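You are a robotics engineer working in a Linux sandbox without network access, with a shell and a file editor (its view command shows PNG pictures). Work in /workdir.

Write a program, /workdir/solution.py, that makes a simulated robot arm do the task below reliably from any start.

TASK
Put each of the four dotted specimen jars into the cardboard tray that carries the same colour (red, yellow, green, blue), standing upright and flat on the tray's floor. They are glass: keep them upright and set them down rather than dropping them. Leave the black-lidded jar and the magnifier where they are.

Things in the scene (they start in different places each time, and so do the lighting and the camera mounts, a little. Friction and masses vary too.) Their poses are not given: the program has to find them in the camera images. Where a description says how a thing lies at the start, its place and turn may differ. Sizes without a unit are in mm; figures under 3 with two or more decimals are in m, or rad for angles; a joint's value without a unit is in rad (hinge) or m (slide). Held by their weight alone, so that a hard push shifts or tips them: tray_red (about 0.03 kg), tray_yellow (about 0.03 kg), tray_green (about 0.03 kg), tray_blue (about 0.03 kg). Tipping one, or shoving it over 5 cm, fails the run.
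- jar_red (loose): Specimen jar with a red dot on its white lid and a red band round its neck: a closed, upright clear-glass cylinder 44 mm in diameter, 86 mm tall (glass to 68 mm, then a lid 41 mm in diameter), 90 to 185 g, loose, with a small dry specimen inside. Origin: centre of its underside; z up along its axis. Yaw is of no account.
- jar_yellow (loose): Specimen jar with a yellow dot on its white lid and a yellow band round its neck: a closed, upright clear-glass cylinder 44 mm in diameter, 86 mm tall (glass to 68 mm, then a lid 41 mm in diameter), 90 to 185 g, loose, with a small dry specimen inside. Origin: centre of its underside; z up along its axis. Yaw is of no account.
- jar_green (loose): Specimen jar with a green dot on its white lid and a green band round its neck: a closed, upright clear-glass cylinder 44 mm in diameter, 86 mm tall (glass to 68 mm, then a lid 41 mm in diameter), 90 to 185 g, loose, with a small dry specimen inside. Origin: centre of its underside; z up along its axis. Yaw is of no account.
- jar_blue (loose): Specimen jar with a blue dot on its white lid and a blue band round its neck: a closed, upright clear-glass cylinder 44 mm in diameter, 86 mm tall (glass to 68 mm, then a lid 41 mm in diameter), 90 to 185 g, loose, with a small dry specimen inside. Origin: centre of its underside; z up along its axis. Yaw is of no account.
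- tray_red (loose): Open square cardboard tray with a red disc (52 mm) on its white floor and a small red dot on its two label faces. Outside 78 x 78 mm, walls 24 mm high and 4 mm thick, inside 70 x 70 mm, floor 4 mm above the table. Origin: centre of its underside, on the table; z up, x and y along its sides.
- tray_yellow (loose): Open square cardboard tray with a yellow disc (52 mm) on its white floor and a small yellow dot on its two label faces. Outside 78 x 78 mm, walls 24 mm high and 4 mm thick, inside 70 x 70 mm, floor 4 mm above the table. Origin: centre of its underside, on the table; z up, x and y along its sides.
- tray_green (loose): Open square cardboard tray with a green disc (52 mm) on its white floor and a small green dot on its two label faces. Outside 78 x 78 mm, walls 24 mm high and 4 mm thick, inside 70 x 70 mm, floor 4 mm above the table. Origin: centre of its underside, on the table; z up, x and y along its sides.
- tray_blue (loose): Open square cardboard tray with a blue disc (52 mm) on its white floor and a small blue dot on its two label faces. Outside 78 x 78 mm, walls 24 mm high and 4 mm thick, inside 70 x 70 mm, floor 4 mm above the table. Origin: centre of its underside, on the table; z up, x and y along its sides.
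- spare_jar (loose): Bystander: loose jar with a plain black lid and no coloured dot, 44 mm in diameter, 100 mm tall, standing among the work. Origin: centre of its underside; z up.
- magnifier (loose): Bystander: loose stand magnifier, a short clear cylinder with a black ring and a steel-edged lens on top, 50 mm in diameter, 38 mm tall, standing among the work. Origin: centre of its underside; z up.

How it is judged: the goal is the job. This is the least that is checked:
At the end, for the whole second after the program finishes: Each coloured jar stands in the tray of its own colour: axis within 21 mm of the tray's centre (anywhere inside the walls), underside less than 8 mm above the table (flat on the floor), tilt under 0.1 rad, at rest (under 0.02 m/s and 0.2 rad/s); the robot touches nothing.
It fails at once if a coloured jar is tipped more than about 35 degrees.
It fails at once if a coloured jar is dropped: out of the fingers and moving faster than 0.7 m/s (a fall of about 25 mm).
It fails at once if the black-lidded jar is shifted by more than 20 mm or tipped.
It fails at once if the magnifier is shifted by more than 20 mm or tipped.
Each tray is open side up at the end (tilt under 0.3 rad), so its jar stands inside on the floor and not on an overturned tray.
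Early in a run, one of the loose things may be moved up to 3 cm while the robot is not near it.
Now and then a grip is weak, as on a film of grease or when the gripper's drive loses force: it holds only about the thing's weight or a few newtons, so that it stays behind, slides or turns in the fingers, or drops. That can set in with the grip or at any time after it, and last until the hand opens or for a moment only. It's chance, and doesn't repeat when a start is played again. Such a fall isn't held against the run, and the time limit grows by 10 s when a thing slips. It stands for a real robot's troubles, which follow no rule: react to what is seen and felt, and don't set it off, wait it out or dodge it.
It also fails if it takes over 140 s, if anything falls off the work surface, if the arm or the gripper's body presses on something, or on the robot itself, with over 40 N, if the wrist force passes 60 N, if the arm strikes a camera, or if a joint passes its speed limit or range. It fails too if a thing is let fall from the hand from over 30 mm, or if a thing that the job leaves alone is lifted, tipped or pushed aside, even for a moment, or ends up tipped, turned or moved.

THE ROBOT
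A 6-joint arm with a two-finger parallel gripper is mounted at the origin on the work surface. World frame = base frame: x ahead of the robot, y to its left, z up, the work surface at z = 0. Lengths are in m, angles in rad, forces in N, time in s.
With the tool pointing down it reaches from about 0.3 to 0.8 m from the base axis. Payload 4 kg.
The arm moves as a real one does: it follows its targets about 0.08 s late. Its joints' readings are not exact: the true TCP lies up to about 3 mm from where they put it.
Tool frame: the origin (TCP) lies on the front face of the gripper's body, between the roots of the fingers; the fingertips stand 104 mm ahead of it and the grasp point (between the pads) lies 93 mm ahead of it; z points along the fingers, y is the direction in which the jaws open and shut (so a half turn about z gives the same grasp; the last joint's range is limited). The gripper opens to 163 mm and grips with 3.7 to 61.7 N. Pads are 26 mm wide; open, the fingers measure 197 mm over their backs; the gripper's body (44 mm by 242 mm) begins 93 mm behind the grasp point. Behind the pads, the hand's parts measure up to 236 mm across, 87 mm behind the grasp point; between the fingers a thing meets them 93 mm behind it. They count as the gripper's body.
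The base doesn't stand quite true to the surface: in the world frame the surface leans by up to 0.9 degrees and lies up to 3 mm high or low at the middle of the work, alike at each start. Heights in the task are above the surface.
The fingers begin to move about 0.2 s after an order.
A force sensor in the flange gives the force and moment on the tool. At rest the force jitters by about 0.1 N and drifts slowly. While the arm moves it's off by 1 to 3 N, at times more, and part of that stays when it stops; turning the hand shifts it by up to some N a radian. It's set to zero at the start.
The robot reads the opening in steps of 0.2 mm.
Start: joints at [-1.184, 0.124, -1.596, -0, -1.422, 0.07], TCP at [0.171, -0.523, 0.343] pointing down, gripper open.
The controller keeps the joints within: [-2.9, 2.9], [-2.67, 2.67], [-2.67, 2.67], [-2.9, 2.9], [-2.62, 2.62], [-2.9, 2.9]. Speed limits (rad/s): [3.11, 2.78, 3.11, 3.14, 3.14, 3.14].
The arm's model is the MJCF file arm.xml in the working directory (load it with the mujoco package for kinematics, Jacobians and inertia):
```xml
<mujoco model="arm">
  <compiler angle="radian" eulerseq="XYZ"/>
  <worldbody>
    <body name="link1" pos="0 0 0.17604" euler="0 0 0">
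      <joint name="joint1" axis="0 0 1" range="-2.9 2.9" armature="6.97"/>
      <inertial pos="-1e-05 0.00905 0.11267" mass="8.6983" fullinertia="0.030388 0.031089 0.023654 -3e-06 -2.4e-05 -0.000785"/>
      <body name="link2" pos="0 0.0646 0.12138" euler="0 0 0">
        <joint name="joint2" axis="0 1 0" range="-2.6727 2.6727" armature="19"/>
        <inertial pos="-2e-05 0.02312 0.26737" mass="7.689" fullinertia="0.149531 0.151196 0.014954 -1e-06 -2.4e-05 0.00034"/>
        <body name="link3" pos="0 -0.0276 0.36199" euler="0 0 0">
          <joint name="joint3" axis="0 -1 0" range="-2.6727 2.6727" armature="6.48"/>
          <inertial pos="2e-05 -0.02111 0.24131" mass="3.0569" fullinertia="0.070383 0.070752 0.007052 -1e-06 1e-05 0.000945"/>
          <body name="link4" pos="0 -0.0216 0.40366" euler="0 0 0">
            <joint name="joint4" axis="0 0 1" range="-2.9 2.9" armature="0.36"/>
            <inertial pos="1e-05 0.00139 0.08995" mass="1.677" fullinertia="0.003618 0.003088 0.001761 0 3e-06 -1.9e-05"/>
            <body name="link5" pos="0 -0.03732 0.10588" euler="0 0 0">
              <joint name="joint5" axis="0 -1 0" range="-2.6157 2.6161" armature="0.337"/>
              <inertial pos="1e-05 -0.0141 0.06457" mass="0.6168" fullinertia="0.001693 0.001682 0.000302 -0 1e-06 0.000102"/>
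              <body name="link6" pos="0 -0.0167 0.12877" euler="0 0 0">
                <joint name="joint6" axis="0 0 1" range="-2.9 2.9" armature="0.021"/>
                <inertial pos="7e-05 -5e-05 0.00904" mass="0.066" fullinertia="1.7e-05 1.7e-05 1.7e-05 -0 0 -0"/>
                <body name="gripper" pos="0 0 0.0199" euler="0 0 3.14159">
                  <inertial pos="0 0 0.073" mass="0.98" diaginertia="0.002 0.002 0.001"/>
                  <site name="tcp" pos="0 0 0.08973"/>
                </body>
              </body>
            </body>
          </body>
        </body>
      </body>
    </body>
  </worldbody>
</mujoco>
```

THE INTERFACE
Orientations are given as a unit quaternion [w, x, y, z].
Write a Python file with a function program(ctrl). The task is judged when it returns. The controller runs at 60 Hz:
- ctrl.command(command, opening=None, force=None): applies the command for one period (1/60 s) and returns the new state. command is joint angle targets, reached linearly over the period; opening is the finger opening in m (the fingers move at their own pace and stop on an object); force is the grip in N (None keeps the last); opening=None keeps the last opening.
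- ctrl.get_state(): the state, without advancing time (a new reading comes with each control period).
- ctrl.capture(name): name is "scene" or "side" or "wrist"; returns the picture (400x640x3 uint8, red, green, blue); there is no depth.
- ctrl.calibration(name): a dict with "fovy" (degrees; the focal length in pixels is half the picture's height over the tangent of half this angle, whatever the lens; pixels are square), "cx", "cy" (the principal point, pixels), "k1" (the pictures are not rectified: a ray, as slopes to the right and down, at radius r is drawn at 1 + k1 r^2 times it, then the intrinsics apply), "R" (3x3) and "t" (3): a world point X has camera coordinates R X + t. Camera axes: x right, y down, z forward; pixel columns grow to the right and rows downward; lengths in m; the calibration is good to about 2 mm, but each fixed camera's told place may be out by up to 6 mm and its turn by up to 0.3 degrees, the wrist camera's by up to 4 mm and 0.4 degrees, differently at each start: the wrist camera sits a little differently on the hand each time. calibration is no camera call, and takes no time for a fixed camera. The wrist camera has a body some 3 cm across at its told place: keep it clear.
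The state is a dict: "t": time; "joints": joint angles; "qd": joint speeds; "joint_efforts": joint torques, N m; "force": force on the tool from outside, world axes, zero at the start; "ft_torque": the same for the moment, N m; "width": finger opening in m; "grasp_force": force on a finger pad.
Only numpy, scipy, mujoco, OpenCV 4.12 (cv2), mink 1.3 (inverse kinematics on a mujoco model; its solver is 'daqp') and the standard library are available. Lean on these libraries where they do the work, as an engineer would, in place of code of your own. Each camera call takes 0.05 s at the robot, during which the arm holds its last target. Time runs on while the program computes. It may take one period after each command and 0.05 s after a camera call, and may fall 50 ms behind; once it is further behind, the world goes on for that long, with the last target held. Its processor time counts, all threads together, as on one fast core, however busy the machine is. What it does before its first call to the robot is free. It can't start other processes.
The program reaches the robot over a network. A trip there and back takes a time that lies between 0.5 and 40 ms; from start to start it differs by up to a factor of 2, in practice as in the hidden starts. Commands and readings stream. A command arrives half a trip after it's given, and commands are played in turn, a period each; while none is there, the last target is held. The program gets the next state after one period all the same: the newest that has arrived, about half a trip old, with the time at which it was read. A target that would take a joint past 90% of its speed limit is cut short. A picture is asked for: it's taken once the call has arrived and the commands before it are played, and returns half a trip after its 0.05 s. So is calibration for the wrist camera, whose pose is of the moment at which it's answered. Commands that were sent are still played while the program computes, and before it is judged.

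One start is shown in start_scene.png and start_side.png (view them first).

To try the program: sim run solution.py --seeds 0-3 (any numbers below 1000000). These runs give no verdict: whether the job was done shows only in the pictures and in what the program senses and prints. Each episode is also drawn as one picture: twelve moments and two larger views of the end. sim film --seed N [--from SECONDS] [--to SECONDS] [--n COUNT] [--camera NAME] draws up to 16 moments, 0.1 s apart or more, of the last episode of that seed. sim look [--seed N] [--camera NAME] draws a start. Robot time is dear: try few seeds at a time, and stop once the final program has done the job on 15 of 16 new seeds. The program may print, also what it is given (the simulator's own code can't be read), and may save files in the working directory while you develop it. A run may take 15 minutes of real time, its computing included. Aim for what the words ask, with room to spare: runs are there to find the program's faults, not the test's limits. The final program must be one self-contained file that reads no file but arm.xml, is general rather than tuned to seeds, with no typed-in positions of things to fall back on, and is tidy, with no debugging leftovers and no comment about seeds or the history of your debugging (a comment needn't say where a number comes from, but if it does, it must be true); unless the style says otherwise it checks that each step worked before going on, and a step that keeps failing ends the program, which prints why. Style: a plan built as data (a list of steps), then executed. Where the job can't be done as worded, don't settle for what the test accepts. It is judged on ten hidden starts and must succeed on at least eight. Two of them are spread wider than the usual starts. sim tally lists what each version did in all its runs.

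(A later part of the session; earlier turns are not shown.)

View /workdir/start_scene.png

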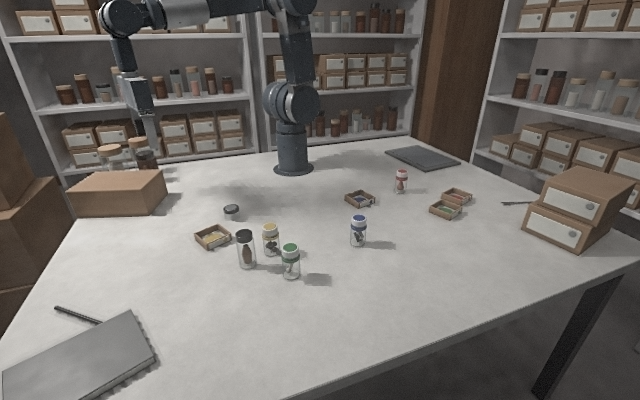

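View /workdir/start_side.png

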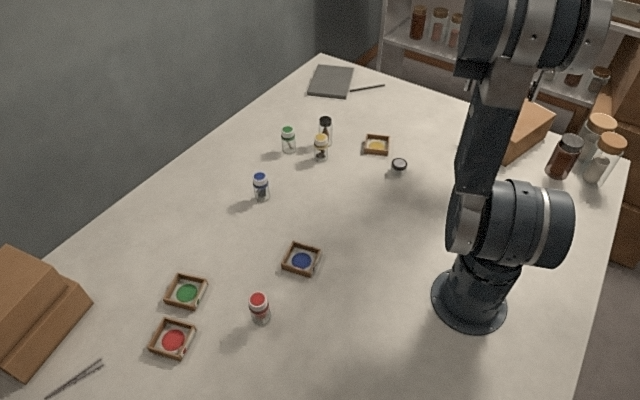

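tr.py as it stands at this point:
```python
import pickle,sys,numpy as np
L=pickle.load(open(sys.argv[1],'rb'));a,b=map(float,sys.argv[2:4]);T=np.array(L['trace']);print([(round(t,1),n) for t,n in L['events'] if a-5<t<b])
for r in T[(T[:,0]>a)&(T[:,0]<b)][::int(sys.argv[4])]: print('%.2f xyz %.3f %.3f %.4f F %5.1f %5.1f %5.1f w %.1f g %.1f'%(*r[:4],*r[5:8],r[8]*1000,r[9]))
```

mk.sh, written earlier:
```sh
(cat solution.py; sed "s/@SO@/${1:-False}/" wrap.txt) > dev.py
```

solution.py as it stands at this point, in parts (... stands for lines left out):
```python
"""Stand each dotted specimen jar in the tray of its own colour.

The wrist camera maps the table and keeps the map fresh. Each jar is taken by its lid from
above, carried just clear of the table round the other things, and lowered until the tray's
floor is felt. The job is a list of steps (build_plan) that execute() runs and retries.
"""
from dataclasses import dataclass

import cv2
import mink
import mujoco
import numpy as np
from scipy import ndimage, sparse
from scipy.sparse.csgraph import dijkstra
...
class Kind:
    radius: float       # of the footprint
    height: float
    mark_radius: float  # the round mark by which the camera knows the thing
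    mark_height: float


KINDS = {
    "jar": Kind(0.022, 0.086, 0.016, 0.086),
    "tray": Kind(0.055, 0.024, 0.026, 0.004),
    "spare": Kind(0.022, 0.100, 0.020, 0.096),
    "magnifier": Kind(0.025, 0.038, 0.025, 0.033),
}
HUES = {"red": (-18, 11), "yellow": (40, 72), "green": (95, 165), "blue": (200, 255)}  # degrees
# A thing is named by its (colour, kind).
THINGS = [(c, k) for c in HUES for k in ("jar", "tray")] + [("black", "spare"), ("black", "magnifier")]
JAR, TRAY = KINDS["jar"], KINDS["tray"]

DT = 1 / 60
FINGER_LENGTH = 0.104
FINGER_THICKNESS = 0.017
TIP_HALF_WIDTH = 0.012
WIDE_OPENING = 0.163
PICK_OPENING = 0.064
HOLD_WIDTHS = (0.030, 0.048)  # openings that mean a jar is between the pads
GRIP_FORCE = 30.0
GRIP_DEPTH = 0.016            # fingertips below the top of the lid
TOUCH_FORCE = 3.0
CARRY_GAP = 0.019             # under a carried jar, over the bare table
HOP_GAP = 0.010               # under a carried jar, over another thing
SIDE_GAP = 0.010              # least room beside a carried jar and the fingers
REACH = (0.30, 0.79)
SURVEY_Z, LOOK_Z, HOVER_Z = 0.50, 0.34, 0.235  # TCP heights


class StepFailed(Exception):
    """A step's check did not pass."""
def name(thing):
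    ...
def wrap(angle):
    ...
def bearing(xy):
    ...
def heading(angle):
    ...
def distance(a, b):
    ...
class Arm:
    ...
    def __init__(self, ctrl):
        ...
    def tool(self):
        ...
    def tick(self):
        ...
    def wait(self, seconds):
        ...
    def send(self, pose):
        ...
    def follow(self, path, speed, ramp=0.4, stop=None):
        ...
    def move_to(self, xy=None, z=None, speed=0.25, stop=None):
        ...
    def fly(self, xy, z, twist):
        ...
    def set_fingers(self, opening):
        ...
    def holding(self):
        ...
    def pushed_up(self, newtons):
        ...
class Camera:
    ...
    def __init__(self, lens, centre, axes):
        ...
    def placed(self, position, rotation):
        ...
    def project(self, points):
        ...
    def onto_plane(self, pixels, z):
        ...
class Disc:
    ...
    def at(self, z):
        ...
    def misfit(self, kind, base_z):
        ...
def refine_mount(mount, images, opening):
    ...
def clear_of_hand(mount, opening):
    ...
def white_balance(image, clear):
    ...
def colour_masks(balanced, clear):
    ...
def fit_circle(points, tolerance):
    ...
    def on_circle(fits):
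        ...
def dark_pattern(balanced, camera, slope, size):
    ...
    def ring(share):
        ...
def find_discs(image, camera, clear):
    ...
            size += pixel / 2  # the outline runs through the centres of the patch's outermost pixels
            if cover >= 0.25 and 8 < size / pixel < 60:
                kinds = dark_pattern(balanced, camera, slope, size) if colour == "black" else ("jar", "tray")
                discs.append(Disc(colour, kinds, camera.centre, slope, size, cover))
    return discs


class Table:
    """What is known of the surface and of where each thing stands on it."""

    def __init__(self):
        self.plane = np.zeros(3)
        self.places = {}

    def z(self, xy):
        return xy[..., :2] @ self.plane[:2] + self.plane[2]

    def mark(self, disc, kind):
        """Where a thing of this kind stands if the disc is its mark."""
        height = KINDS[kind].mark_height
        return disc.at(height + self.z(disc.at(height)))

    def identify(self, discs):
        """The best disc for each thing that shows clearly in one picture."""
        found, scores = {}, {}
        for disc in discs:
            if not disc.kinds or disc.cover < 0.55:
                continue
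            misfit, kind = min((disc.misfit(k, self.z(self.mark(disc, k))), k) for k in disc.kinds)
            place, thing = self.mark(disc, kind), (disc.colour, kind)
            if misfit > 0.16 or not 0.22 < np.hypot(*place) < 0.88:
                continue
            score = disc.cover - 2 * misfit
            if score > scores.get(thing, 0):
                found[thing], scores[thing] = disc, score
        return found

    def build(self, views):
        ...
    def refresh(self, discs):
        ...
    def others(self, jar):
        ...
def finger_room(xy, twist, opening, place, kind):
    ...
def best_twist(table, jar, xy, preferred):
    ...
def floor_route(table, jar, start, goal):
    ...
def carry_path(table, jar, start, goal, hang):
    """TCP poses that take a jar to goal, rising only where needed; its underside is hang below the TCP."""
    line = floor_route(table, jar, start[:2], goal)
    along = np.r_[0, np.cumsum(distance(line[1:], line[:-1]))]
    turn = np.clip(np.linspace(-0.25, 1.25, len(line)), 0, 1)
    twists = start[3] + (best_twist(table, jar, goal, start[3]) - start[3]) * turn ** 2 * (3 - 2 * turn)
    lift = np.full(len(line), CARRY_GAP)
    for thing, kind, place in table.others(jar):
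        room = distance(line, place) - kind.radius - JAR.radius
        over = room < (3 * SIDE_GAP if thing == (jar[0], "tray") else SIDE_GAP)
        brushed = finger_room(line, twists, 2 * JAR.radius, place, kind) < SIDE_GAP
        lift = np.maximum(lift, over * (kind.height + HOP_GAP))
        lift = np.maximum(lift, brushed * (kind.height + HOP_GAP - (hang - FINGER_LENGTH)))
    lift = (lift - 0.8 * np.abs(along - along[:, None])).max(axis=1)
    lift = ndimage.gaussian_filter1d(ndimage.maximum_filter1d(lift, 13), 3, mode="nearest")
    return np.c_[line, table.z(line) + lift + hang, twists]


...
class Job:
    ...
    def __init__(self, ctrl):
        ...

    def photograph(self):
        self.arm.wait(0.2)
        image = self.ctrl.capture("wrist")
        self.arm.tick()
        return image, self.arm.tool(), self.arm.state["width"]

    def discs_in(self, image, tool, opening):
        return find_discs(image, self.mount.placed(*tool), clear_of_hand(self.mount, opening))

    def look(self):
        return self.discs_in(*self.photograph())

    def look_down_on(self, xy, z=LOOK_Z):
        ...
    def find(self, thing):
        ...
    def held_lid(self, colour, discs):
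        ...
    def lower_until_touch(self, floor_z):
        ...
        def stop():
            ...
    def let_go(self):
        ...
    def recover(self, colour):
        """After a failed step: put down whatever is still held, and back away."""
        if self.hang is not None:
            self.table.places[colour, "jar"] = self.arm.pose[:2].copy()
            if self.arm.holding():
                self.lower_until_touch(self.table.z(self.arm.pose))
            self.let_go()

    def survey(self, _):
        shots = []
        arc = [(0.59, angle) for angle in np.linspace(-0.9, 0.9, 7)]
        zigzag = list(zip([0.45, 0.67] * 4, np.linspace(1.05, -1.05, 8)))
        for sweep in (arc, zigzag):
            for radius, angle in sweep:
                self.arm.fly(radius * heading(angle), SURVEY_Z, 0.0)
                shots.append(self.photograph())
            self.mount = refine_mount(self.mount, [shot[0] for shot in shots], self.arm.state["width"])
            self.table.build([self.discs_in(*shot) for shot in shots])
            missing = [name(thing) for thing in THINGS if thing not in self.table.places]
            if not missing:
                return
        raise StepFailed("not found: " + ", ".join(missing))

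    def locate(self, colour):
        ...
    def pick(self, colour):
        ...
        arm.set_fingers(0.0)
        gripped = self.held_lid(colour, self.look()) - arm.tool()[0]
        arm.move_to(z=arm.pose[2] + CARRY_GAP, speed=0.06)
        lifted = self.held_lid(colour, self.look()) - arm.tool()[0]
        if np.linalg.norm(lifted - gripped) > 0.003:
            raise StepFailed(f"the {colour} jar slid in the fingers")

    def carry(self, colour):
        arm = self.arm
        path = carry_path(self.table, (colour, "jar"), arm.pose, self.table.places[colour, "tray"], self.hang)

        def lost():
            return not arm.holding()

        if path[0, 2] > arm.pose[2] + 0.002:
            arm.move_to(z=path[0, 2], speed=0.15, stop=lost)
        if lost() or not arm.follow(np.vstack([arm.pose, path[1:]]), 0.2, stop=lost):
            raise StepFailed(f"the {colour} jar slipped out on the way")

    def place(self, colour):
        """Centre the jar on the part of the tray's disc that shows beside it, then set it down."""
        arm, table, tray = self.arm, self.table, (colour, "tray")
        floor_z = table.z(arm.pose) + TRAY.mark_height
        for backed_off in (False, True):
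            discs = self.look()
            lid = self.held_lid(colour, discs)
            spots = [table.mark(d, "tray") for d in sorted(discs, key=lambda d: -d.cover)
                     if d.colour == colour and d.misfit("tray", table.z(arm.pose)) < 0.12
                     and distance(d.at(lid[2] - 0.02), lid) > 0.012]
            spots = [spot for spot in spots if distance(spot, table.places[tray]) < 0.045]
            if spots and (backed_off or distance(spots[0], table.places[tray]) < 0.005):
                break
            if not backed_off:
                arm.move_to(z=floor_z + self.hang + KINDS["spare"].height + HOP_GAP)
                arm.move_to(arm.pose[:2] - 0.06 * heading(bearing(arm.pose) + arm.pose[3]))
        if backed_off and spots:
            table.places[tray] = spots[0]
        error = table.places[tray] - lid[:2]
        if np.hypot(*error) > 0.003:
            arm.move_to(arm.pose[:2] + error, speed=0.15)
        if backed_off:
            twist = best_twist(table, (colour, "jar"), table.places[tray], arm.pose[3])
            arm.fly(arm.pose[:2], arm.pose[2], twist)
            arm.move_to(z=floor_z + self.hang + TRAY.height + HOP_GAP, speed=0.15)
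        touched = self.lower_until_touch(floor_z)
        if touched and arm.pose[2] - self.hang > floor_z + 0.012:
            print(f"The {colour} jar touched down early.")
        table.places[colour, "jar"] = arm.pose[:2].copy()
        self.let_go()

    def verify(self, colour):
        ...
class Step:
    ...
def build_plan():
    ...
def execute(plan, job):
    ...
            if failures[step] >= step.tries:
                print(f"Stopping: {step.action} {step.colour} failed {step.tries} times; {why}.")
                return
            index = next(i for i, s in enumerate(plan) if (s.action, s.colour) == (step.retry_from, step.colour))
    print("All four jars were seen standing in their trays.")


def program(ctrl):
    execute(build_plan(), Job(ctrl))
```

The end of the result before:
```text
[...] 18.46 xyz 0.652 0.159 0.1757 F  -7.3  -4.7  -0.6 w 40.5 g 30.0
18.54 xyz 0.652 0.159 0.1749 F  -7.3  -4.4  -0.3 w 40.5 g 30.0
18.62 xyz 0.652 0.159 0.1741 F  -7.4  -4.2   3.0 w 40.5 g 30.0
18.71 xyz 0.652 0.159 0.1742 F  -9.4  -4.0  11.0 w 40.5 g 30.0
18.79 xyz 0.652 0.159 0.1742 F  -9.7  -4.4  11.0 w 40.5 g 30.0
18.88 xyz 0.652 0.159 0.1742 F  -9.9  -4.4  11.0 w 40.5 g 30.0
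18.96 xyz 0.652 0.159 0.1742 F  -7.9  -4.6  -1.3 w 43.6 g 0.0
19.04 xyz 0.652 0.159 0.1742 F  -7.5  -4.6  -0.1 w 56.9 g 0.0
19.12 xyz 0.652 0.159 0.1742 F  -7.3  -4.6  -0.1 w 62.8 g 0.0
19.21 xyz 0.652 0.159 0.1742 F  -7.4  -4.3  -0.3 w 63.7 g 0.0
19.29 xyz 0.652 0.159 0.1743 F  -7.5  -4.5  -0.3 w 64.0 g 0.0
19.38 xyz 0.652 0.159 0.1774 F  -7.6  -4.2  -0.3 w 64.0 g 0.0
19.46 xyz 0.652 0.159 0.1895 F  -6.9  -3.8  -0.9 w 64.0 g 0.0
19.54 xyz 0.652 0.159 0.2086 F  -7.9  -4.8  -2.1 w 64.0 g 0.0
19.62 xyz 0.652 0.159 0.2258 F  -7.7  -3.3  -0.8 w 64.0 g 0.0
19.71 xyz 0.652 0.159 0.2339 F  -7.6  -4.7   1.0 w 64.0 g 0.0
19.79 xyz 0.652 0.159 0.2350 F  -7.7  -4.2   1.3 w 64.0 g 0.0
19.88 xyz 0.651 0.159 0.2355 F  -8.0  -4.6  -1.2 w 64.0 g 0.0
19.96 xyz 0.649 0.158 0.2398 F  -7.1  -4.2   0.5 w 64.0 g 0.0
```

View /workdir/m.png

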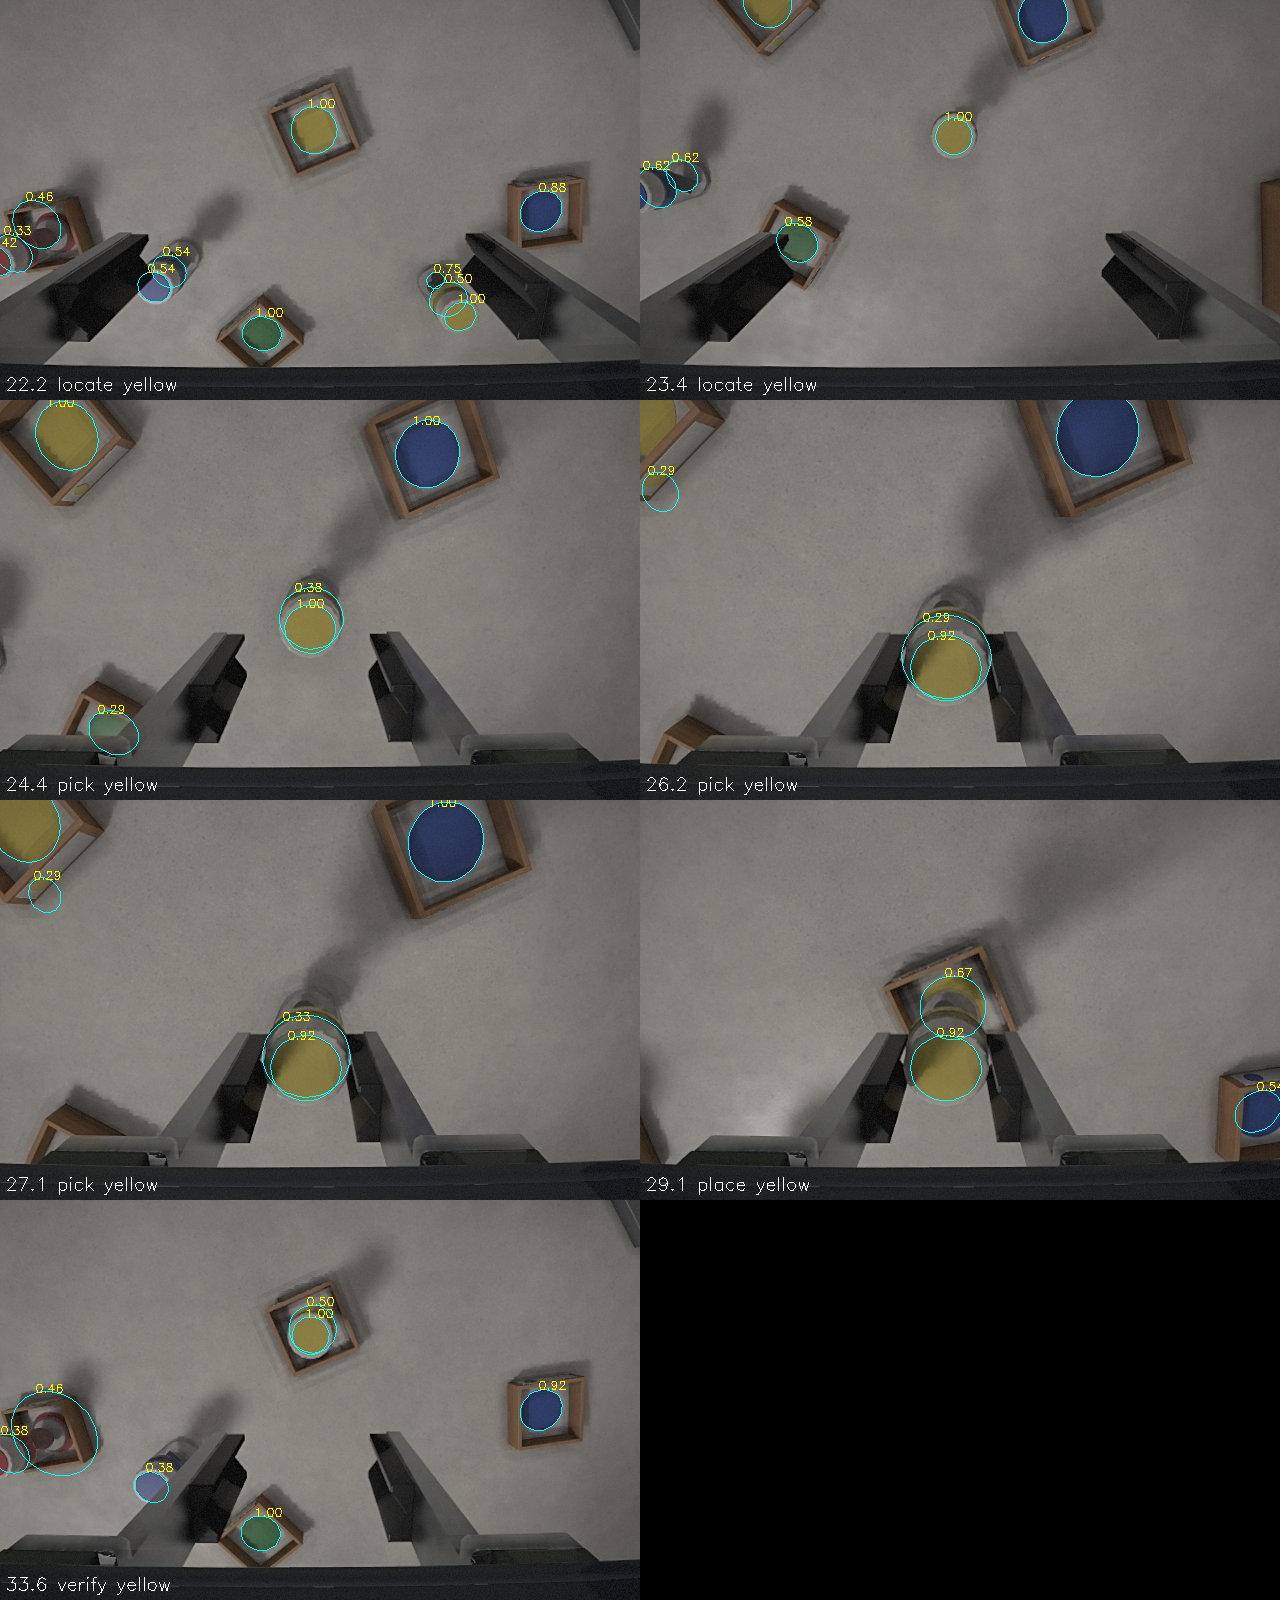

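```bash
cd /workdir; python - <<'E'
s=open('solution.py').read()
def rep(a,b):
    global s
    assert a in s,a
    s=s.replace(a,b)
def between(a,b,new):
    global s
    i=s.index(a); j=s.index(b,i) if b else len(s)
    s=s[:i]+new+s[j:]
rep("0.086, 0.016, 0.086","0.086, 0.0164, 0.086")
between("CARRY_GAP =","SIDE_GAP =","CARRY_GAP = 0.019             # under a carried jar; more than it can slide while still held\n")
rep("GRIP_FORCE = 30.0","GRIP_FORCE = 25.0")
between("        lift = np.maximum(lift, over","    return np.c_[line",'''        lift = np.maximum(lift, over * (kind.height + CARRY_GAP))
        lift = np.maximum(lift, brushed * (kind.height + CARRY_GAP - (hang - FINGER_LENGTH)))
    lift = (lift - 0.8 * np.abs(along - along[:, None])).max(axis=1)
    lift = ndimage.gaussian_filter1d(ndimage.maximum_filter1d(lift, 25), 6, mode="nearest")
''')
rep('''            score = disc.cover - 2''','''            if kind == "tray" and self.is_neck_band(disc):
                continue
            score = disc.cover - 2''')
rep('''    def identify(self''','''    def is_neck_band(self, disc):
        """Whether a disc lies round the neck of the jar of its colour."""
        jar = self.places.get((disc.colour, "jar"))
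        return jar is not None and distance(disc.at(self.z(jar) + JAR.height - BAND_DROP), jar) < 0.008

    def identify(self''')
rep('''JAR, TRAY = KINDS["jar"], KINDS["tray"]
''','''JAR, TRAY = KINDS["jar"], KINDS["tray"]
BAND_DROP = 0.021  # from the top of a lid down to the coloured band
''')
rep('''class Table:''','''def walled_share(image, camera, clear, centre):
    """Share of the directions round a point in which cardboard shows within a tray's size of it."""
    offsets = heading(np.arange(36) * np.pi / 18)[:, None] * np.arange(0.023, 0.07, 0.001)[:, None]
    pixels = camera.project(centre + np.pad(offsets, ((0, 0), (0, 0), (0, 1)))).astype(np.float32)
    spokes = cv2.remap(white_balance(image, clear), pixels, None, cv2.INTER_LINEAR)
    hue, saturation, _ = cv2.split(cv2.cvtColor(spokes, cv2.COLOR_RGB2HSV))
    return ((hue > HUES["red"][1]) & (hue < HUES["yellow"][0]) & (saturation > 0.15)).any(axis=1).mean()


class Table:''')
between("    def discs_in","    def survey",'''    def view(self, image, tool, opening):
        return image, self.mount.placed(*tool), clear_of_hand(self.mount, opening)

    def look(self):
        return find_discs(*self.view(*self.photograph()))

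    def look_down_on(self, xy, z=LOOK_Z):
        """Bring the camera over a place and refresh the map; returns the things seen."""
        self.arm.fly(xy - heading(bearing(xy)) * 0.05, z, 0.0)
        return self.table.refresh(self.look())

    def find(self, thing):
        """Look for a thing from above; failing that, from higher up and from beside its glare."""
        place = self.table.places[thing]
        aside = 0.12 * heading(bearing(place) + np.pi / 2)
        for xy, z in ((place, LOOK_Z), (place + aside, SURVEY_Z), (place - aside, SURVEY_Z)):
            if thing in self.look_down_on(xy, z):
                return
        raise StepFailed(f"the {name(thing)} is not to be seen standing upright")

    def held_lid(self, colour, discs):
        """World position of the top of the lid between the fingers."""
        tips = self.arm.tool()[0] - [0, 0, FINGER_LENGTH]
        for disc in sorted(discs, key=lambda d: -d.cover):
            z = disc.eye[2] - JAR.mark_radius / disc.size
            if (self.arm.holding() and disc.colour == colour and disc.cover > 0.4
                    and distance(disc.at(z), tips) < 0.012 and -0.005 < z - tips[2] < 0.03):
                return np.r_[disc.at(z), z]
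        raise StepFailed(f"the {colour} jar is not in the fingers")

    def lower_until_touch(self, floor_z):
        """Lower the held jar until it stands; returns whether a touch was felt."""
        arm = self.arm
        touching = arm.pushed_up(TOUCH_FORCE)
        for gap, speed in ((0.005, 0.035), (-0.008, 0.007)):
            z = floor_z + self.hang + gap
            while arm.holding() and arm.pose[2] > z + 1e-4:
                if not arm.move_to(z=z, speed=speed, stop=lambda: touching() or not arm.holding()):
                    arm.wait(0.15)  # the force is only to be trusted at rest
                    if touching():
                        return True
        return False

    def let_go(self):
        self.arm.set_fingers(PICK_OPENING)
        self.hang = None
        self.arm.move_to(z=max(HOVER_Z, self.arm.pose[2]))

    def recover(self, colour):
        """After a failed step: put down whatever is still held, and back away."""
        if self.hang is not None:
            self.table.places[colour, "jar"] = self.arm.pose[:2].copy()
            self.lower_until_touch(self.table.z(self.arm.pose))
            self.let_go()

''')
rep("[self.discs_in(*shot) for","[find_discs(*self.view(*shot)) for")
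rep('''        path = carry_path(self.table, (colour, "jar"), arm.pose, self.table.places[colour, "tray"], self.hang)
''','''        path = carry_path(self.table, (colour, "jar"), arm.pose, goal, self.hang)
''')
rep('''    def carry(self, colour):
''','''    def carry(self, colour):
        self.carry_to(colour, self.table.places[colour, "tray"])

    def carry_to(self, colour, goal):
''')
between("    def place(self","def program",'''    def align(self, colour):
        """Centre the jar on the part of the tray's disc that shows beside it."""
        arm, table, tray = self.arm, self.table, (colour, "tray")
        # If the tray has moved out of sight behind the jar, these directions uncover it.
        search = list(bearing(arm.pose) + arm.pose[3] + np.pi + np.array([0, 1.2, -1.2]))
        for _ in range(6):
            discs = self.look()
            lid = self.held_lid(colour, discs)
            self.hang = max(self.hang, arm.pose[2] - lid[2] + JAR.height)
            spots = [table.mark(d, "tray") for d in sorted(discs, key=lambda d: -d.cover)
                     if d.colour == colour and d.misfit("tray", table.z(lid)) < 0.12
                     and distance(d.at(lid[2] - BAND_DROP), lid) > 0.012
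                     and distance(table.mark(d, "tray"), table.places[tray]) < 0.045]
            if spots:
                table.places[tray] = spots[0]
                if distance(spots[0], arm.pose) < 0.005:
                    return
                self.carry(colour)
            elif search:
                self.carry_to(colour, table.places[tray] + 0.03 * heading(search.pop(0)))
        self.carry(colour)
        raise StepFailed(f"the {colour} tray is not to be seen under the jar")

    def set_down(self, colour):
        arm = self.arm
        start_z, floor_z = arm.pose[2], self.table.z(arm.pose) + TRAY.mark_height
        for _ in range(2):
            self.lower_until_touch(floor_z)
            if not arm.holding():
                raise StepFailed(f"the {colour} jar slipped out over its tray")
            if arm.pose[2] - self.hang < floor_z + 0.012:
                self.table.places[colour, "jar"] = arm.pose[:2].copy()
                self.let_go()
                return
            arm.move_to(z=start_z, speed=0.06)
            self.align(colour)
        raise StepFailed(f"the {colour} jar met something above the tray's floor")

    def verify(self, colour):
        """See that the jar stands near the middle of its tray, with the walls all round it."""
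        self.find((colour, "jar"))
        place = self.table.places[colour, "jar"]
        miss = distance(place, self.table.places[colour, "tray"])
        if miss > 0.011:
            raise StepFailed(f"the {colour} jar stands {miss * 1000:.0f} mm from the middle of its tray")
        if walled_share(*self.view(*self.photograph()), np.r_[place, self.table.z(place) + TRAY.height]) < 0.7:
            raise StepFailed(f"there are no tray walls round the {colour} jar")


# ---------------------------------------------------------------- plan

TRANSFER = ("locate", "pick", "carry", "align", "set_down", "verify")


@dataclass(frozen=True)
class Step:
    action: str  # a method of Job
    subject: str
    tries: int = 4


def build_plan():
    return ([Step("survey", "table", tries=2)]
            + [Step(action, colour) for colour in HUES for action in TRANSFER]
            + [Step("verify", colour) for colour in HUES])


def redo(step):
    """The steps to run after this one has failed: its jar's transfer from the beginning."""
    if step.action not in TRANSFER:
        return [step]
    return [Step(action, step.subject) for action in TRANSFER[:TRANSFER.index(step.action) + 1]]


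def execute(plan, job):
    queue, failures = list(plan), Counter()
    while queue:
        step = queue.pop(0)
        try:
            getattr(job, step.action)(step.subject)
        except StepFailed as why:
            print(f"{job.arm.state['t']:.1f} s: {step.action} {step.subject} failed: {why}.")
            job.recover(step.subject)
            failures[step] += 1
            if failures[step] >= step.tries:
                print(f"Stopping: {step.action} {step.subject} failed {step.tries} times; {why}.")
                return
            queue = redo(step) + queue
    print("All four jars were seen standing in their trays.")


''')
rep("from dataclasses","from collections import Counter\nfrom dataclasses")
open('solution.py','w').write(s)
w=open('wrap.txt').read()
w=w.replace("n=='place'","n=='set_down'").replace("    def wrapstep","""    global walled_share
    ws=walled_share
    def walled_share(*a):
        r=ws(*a); notes.append('wall %.2f'%r); return r
    def wrapstep""")
w=w.replace("if n in('verify','recover'):","if n=='recover' or (n=='verify' and (c=='blue' or any('lid' in x for x in notes))):")
w=w.replace("'lid %s w%.1f'%(np.round((R.T@(r-p)-[0,0,.104])*1000,1),job.arm.state['width']*1000)","'lid %.0f,%.0f,%.1f'%tuple((R.T@(r-p)-[0,0,.104])*1000)")
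w=w.replace("        fn=","        T=np.array(log['trace']); k=(T[:,8]>.03)&(T[:,8]<.042)&(T[:,9]<20); k=ndimage.binary_opening(k,np.ones(4)); print('weak at',T[1:,0][k[1:]&~k[:-1]],end=' ')\n        fn=")
open('wrap.txt','w').write(w)
E
sh mk.sh; sim run dev.py --seeds 2-7 | sed 's/(forces smoothed.*limit)//'
```

```text
seed 2: ran (81.64 s, 0.17 s of it while the program computed)
  peaks : {'wrist_N': 16.75, 'joint_speed': 0.54}
  printed:
    mount [ 0.0021 -0.0011  0.0006] plane [-0.0032  0.0049 -0.0007]
    14.6 s: pick red failed: the red jar slid in the fingers.
    17.4 red lid 0,-0,-16.6; lid 0,-0,-13.4; touch True dz1.1
    32.2 red lid 0,-0,-16.6; lid 0,-0,-16.4; lid 0,-0,-16.4; touch True dz-2.3; wall 1.00; miss 1.6
    46.2 yellow lid 1,-0,-18.3; lid 1,-0,-18.1; lid 1,-0,-18.3; touch True dz-1.6; wall 1.00; miss 2.5
    60.7 green lid -0,-0,-16.7; lid -0,-0,-16.5; lid -0,-0,-16.8; touch True dz-2.0; wall 1.00; miss 1.0
    73.5 blue lid -1,-0,-15.0; lid -1,-0,-14.9; lid -1,-0,-15.0; touch True dz-2.5; wall 1.00; miss 1.1
    80.3 blue wall 1.00; miss 1.2; wall 1.00; miss 2.6; wall 1.00; miss 0.5; wall 1.00; miss 1.3
    All four jars were seen standing in their trays.
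    weak at [14.0417] data/run_659250.pkl
seed 3: ran (72.03 s, 0.23 s of it while the program computed)
  peaks : {'wrist_N': 14.2, 'joint_speed': 0.5}
  printed:
    mount [-0.0004 -0.0002  0.0031] plane [-0.0044  0.0075 -0.0003]
    21.7 red lid 0,0,-16.7; lid 0,0,-16.6; lid 0,0,-16.7; touch True dz-2.0; wall 1.00; miss 0.4
    35.2 yellow lid 1,0,-17.4; lid 1,0,-17.3; lid 1,0,-17.5; touch True dz-2.6; wall 1.00; miss 1.0
    49.3 green lid 1,0,-18.3; lid 1,0,-18.0; lid 1,0,-18.3; touch True dz-1.8; wall 1.00; miss 0.7
    64.0 blue lid 1,0,-17.8; lid 1,0,-17.7; lid 1,0,-17.9; touch True dz-2.3; wall 1.00; miss 1.8
    70.7 blue wall 1.00; miss 0.5; wall 1.00; miss 0.4; wall 1.00; miss 0.9; wall 1.00; miss 2.5
    All four jars were seen standing in their trays.
    weak at [] data/run_684622.pkl
seed 4: ran (72.9 s, 0.18 s of it while the program computed)
  peaks : {'wrist_N': 9.78, 'joint_speed': 0.44}
  printed:
    mount [-0.0014 -0.0003 -0.0022] plane [-0.0062  0.0073  0.0016]
    22.9 red lid 1,0,-17.9; lid 1,0,-17.8; lid 1,0,-17.7; touch True dz-2.0; wall 1.00; miss 0.9
    35.9 yellow lid 1,0,-18.4; lid 1,0,-18.4; lid 1,0,-18.8; touch True dz-2.1; wall 1.00; miss 0.6
    49.8 green lid 0,0,-17.4; lid 0,0,-17.4; lid 0,0,-17.4; touch True dz-1.2; wall 1.00; miss 0.4
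    63.9 blue lid 1,0,-18.3; lid 1,0,-18.2; lid 1,0,-17.9; touch True dz-3.0; wall 1.00; miss 1.2
    71.6 blue wall 1.00; miss 1.4; wall 1.00; miss 1.7; wall 1.00; miss 0.6; wall 1.00; miss 0.3
    All four jars were seen standing in their trays.
    weak at [] data/run_638692.pkl
seed 5: ran (77.21 s, 0.24 s of it while the program computed)
  peaks : {'wrist_N': 12.71, 'joint_speed': 0.8}
  printed:
    mount [-0.0032 -0.0016 -0.0004] plane [-0.0061  0.0063  0.0003]
    25.2 red lid 0,-0,-17.2; lid 0,-0,-17.1; lid -0,-0,-16.7; touch True dz-2.8; wall 1.00; miss 3.1
    38.4 yellow lid 1,-0,-18.7; lid 1,-0,-18.5; lid 1,-0,-18.9; touch True dz-1.7; wall 1.00; miss 1.7
    51.4 green lid 1,-0,-17.3; lid 1,-0,-17.2; lid 1,-0,-17.5; touch True dz-3.1; wall 1.00; miss 2.3
    68.5 blue lid 1,-0,-18.2; lid 1,-0,-18.0; lid 1,-0,-18.2; touch True dz-2.0; wall 1.00; miss 1.8
    75.8 blue wall 1.00; miss 3.0; wall 1.00; miss 1.1; wall 1.00; miss 3.1; wall 1.00; miss 1.8
    All four jars were seen standing in their trays.
    weak at [43.1833] data/run_644900.pkl
seed 6: ran (79.8 s, 0.16 s of it while the program computed)
  peaks : {'wrist_N': 8.2, 'joint_speed': 0.39}
  printed:
    mount [-0.0005 -0.0014  0.0042] plane [-0.0067  0.0063  0.0016]
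    27.1 red MOVED red tray 19 in locate; lid 1,0,-17.6; lid 1,0,-17.5; lid 1,0,-17.5; touch True dz-2.1; wall 1.00; miss 0.9
    41.2 yellow lid 2,0,-19.6; lid 2,0,-19.1; lid 2,0,-19.2; touch True dz-2.4; wall 1.00; miss 0.4
    57.7 green lid 1,0,-17.3; lid 1,0,-17.3; lid 1,0,-17.4; touch True dz-2.6; wall 1.00; miss 1.2
    71.2 blue lid -0,0,-15.3; lid -0,0,-15.3; lid -0,0,-15.2; touch True dz-2.0; wall 1.00; miss 0.5
    78.5 blue wall 1.00; miss 1.0; wall 1.00; miss 1.3; wall 1.00; miss 0.6; wall 1.00; miss 0.5
    All four jars were seen standing in their trays.
    weak at [] data/run_652586.pkl
seed 7: ran (84.95 s, 0.17 s of it while the program computed)
  peaks : {'wrist_N': 8.61, 'joint_speed': 0.41}
  printed:
    mount [-0.0003  0.0006  0.0019] plane [-0.0055  0.0047  0.0019]
    22.5 red lid 0,-0,-16.0; lid 0,-0,-15.8; lid 0,-0,-16.0; touch True dz-2.6; wall 1.00; miss 0.5
    43.1 yellow lid 1,-0,-16.9; lid 1,-0,-16.7; lid 1,-0,-16.6; touch True dz-0.9; wall 1.00; miss 1.7
    61.7 green lid 1,-0,-16.8; lid 1,-0,-17.0; lid 1,-0,-16.2; touch True dz-1.5; wall 1.00; miss 0.7
    75.9 blue lid 1,-0,-17.2; lid 1,-0,-17.0; lid 1,-0,-17.4; touch True dz-2.5; wall 1.00; miss 0.4
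    83.6 blue wall 1.00; miss 0.6; wall 1.00; miss 1.7; wall 1.00; miss 1.0; wall 1.00; miss 1.1
    All four jars were seen standing in their trays.
    weak at [50.6] data/run_648781.pkl
seed 2 drawn, picture: /workdir/pics/film_19_2.png
seed 3 drawn, picture: /workdir/pics/film_19_3.png
seed 4 drawn, picture: /workdir/pics/film_19_4.png
seed 5 drawn, picture: /workdir/pics/film_19_5.png
seed 6 drawn, picture: /workdir/pics/film_19_6.png
seed 7 drawn, picture: /workdir/pics/film_19_7.png
6 run
```

```bash
cd /workdir; python tr.py data/run_659250.pkl 13.7 15 3; python tr.py data/run_644900.pkl 42.9 48 12;python tr.py data/run_648781.pkl 50.4 53 8
cat > plot.py <<'E'
import pickle,sys,numpy as np,cv2
I=[]
C=dict(red=(0,0,255),yellow=(0,200,220),green=(0,160,0),blue=(255,0,0),black=(0,0,0))
for f in sys.argv[1:]:
    L=pickle.load(open(f,'rb'));T=np.array(L['trace']);v=np.full((330,640,3),255,np.uint8)
    px=lambda p:(int(320-p[1]*450),int(375-p[0]*450))
    for (c,k),p in L['places'].items(): cv2.circle(v,px(p),int(450*dict(jar=.022,tray=.055,spare=.022,magnifier=.025)[k]),C[c],-1 if k in('jar','spare') else 1)
    for r in T[(T[:,8]<.045)]:
        n=[e for t,e in L['events'] if t<=r[0]][-1].split()[1];cv2.circle(v,px(r[1:3]),1 if r[3]<.2 else 2 if r[3]<.225 else 5,C[n],-1)
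    qd=np.abs(T[6:,10:]-T[:-6,10:])/(T[6:,:1]-T[:-6,:1]);i,j=np.unravel_index(qd.argmax(),qd.shape);print(f,'qd',qd.max(),'joint',j+1,'t',T[i,0],[e for t,e in L['events'] if t<=T[i,0]][-1])
    I.append(v)
I+=[I[0]*0]*(len(I)%2)
cv2.imwrite('m.png',np.vstack([np.hstack(I[i:i+2]) for i in range(0,len(I),2)]))
E
python plot.py data/run_{659250,684622,638692,644900,652586,648781}.pkl
```

View /workdir/m.png

```text
[(10.8, 'pick red'), (14.6, 'recover red')]
13.71 xyz 0.426 0.032 0.1721 F  -0.6   1.4  -0.9 w 40.5 g 25.0
13.76 xyz 0.426 0.032 0.1723 F  -0.3   1.3  -0.9 w 40.5 g 25.0
13.81 xyz 0.426 0.032 0.1729 F  -0.6   1.5  -0.7 w 40.5 g 25.0
13.86 xyz 0.426 0.032 0.1743 F  -0.3   1.1  -1.3 w 40.5 g 25.0
13.91 xyz 0.426 0.032 0.1765 F  -0.2   1.5  -1.5 w 40.5 g 25.0
13.96 xyz 0.426 0.032 0.1793 F  -0.3   2.2  -1.5 w 40.5 g 25.0
14.01 xyz 0.426 0.032 0.1821 F  -1.2   0.7  -1.8 w 40.5 g 25.0
14.06 xyz 0.426 0.032 0.1850 F  -0.2   1.3  -1.2 w 40.6 g 12.1
14.11 xyz 0.426 0.032 0.1876 F   0.7   1.3  -0.9 w 40.8 g 8.4
14.16 xyz 0.426 0.032 0.1896 F   1.0   1.6  -0.4 w 40.5 g 25.2
14.21 xyz 0.426 0.032 0.1907 F  -0.8   1.8  -1.1 w 40.5 g 25.0
14.26 xyz 0.426 0.032 0.1911 F  -0.4   1.7  -0.8 w 40.5 g 25.0
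14.31 xyz 0.426 0.032 0.1911 F   0.0   2.2  -1.0 w 40.5 g 25.0
14.36 xyz 0.426 0.032 0.1911 F  -0.5   1.6  -1.1 w 40.5 g 25.0
14.41 xyz 0.426 0.032 0.1911 F  -0.1   1.6  -0.9 w 40.5 g 25.0
14.46 xyz 0.426 0.032 0.1911 F  -0.2   2.0  -0.9 w 40.5 g 25.0
14.51 xyz 0.426 0.032 0.1911 F  -0.3   1.8  -1.2 w 40.5 g 25.0
14.62 xyz 0.426 0.032 0.1911 F  -0.3   2.0  -0.9 w 40.5 g 25.0
14.67 xyz 0.426 0.032 0.1911 F   0.2   2.2  -0.8 w 40.5 g 25.0
14.72 xyz 0.426 0.032 0.1911 F   0.2   1.7  -1.4 w 40.5 g 25.0
14.77 xyz 0.426 0.032 0.1907 F  -0.2   1.9  -1.3 w 40.5 g 25.0
14.82 xyz 0.426 0.032 0.1899 F  -0.6   1.5  -1.4 w 40.5 g 25.0
14.87 xyz 0.426 0.032 0.1885 F  -0.1   1.6  -1.0 w 40.5 g 25.0
14.92 xyz 0.426 0.032 0.1869 F  -1.2   1.6  -1.0 w 40.5 g 25.0
14.97 xyz 0.426 0.032 0.1853 F  -0.8   1.7  -0.1 w 40.5 g 25.0
[(38.4, 'locate green'), (40.6, 'pick green'), (44.4, 'carry green'), (45.9, 'align green'), (46.2, 'set_down green')]
42.92 xyz 0.449 0.271 0.1733 F  -1.1  -4.0   0.1 w 53.3 g 0.0
43.12 xyz 0.449 0.271 0.1733 F  -1.4  -3.9  -1.0 w 40.5 g 25.0
43.32 xyz 0.449 0.271 0.1733 F  -1.4  -4.1  -1.1 w 40.6 g 16.5
43.58 xyz 0.449 0.271 0.1744 F  -1.2  -3.7  -1.4 w 40.6 g 16.5
43.78 xyz 0.449 0.271 0.1842 F  -1.7  -3.8  -1.0 w 40.6 g 16.5
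43.98 xyz 0.449 0.271 0.1920 F  -0.6  -4.1  -0.2 w 40.6 g 16.5
44.18 xyz 0.449 0.271 0.1923 F  -1.1  -4.3  -1.4 w 40.6 g 16.5
44.45 xyz 0.449 0.270 0.1923 F  -1.2  -4.1  -1.4 w 40.6 g 16.5
44.65 xyz 0.456 0.250 0.1921 F  -1.4  -2.3  -0.5 w 40.6 g 16.5
44.85 xyz 0.472 0.215 0.1926 F  -0.4  -4.2  -0.5 w 40.6 g 16.5
45.05 xyz 0.480 0.180 0.2094 F  -2.2  -3.2  -2.8 w 40.6 g 16.5
45.25 xyz 0.480 0.141 0.2153 F  -2.0  -3.0   0.0 w 40.6 g 16.5
45.45 xyz 0.488 0.102 0.2150 F  -0.2  -2.8  -2.0 w 40.6 g 16.5
45.65 xyz 0.501 0.066 0.2147 F  -1.2  -3.6  -0.9 w 40.6 g 16.5
45.85 xyz 0.508 0.048 0.2145 F  -0.2  -2.7  -0.2 w 40.6 g 16.5
46.05 xyz 0.508 0.048 0.2145 F  -2.2  -2.8  -0.7 w 40.6 g 16.5
46.32 xyz 0.508 0.048 0.2145 F  -1.8  -3.0  -0.5 w 40.6 g 16.5
46.52 xyz 0.508 0.048 0.2113 F  -1.5  -3.1  -1.1 w 40.6 g 16.5
46.72 xyz 0.508 0.048 0.2044 F  -1.8  -2.8  -0.5 w 40.6 g 16.5
46.92 xyz 0.508 0.048 0.1975 F  -0.6  -2.9  -1.4 w 40.6 g 16.5
47.12 xyz 0.508 0.048 0.1906 F  -2.1  -2.6  -0.4 w 40.6 g 16.5
47.32 xyz 0.508 0.048 0.1837 F  -1.1  -2.5  -1.1 w 40.6 g 16.5
47.52 xyz 0.508 0.048 0.1805 F  -1.5  -2.3  -0.8 w 40.6 g 16.5
47.72 xyz 0.508 0.048 0.1802 F  -1.2  -2.5  -0.5 w 40.6 g 16.5
47.92 xyz 0.508 0.048 0.1789 F  -1.6  -2.6  -0.7 w 40.6 g 16.5
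[(48.0, 'pick green'), (51.8, 'carry green')]
50.42 xyz 0.597 0.398 0.1746 F  -3.8   0.3   0.2 w 40.5 g 25.0
50.55 xyz 0.597 0.398 0.1746 F  -3.2   0.4  -1.1 w 40.5 g 25.0
50.68 xyz 0.597 0.398 0.1746 F  -3.6   0.6  -1.3 w 40.6 g 16.0
50.88 xyz 0.597 0.398 0.1746 F  -3.8   0.3  -1.3 w 40.6 g 15.9
51.02 xyz 0.597 0.398 0.1761 F  -3.6   0.3  -1.2 w 40.6 g 15.9
51.15 xyz 0.597 0.398 0.1826 F  -3.6  -0.0  -1.9 w 40.6 g 15.9
51.28 xyz 0.597 0.398 0.1900 F  -2.6   0.7  -1.6 w 40.6 g 15.9
51.42 xyz 0.597 0.398 0.1934 F  -3.3   0.9  -1.5 w 40.6 g 15.9
51.55 xyz 0.597 0.398 0.1936 F  -3.8   0.4  -1.5 w 40.6 g 15.9
51.68 xyz 0.597 0.398 0.1936 F  -3.2   0.5  -1.3 w 40.6 g 15.9
51.88 xyz 0.598 0.397 0.1935 F  -3.2   0.6  -1.1 w 40.6 g 15.9
52.02 xyz 0.607 0.388 0.1935 F  -5.1   1.5   0.3 w 40.6 g 15.9
52.15 xyz 0.618 0.366 0.1933 F  -4.2   3.3  -1.8 w 40.6 g 15.9
52.28 xyz 0.620 0.340 0.1932 F  -2.9   0.8  -2.0 w 40.6 g 15.9
52.42 xyz 0.615 0.314 0.1931 F  -3.5  -1.4  -1.4 w 40.6 g 15.9
52.55 xyz 0.605 0.289 0.1930 F  -3.1   0.5  -1.3 w 40.6 g 15.9
52.68 xyz 0.593 0.265 0.1930 F  -3.0   1.3  -1.0 w 40.6 g 15.9
52.82 xyz 0.581 0.242 0.1929 F  -3.6   0.1  -1.7 w 40.6 g 15.9
52.95 xyz 0.572 0.217 0.1928 F  -2.4   0.5  -1.1 w 40.6 g 15.9
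data/run_659250.pkl qd 1.484107230574901 joint 2 t 48.6167 locate green
data/run_684622.pkl qd 1.419168327215463 joint 3 t 49.8917 locate blue
data/run_638692.pkl qd 1.2077775209406167 joint 3 t 36.3333 locate green
data/run_644900.pkl qd 2.467892529516276 joint 3 t 10.1333 locate red
data/run_652586.pkl qd 1.0990874438783749 joint 3 t 29.4333 locate yellow
data/run_648781.pkl qd 1.1858999772425114 joint 3 t 63.6667 locate blue
```

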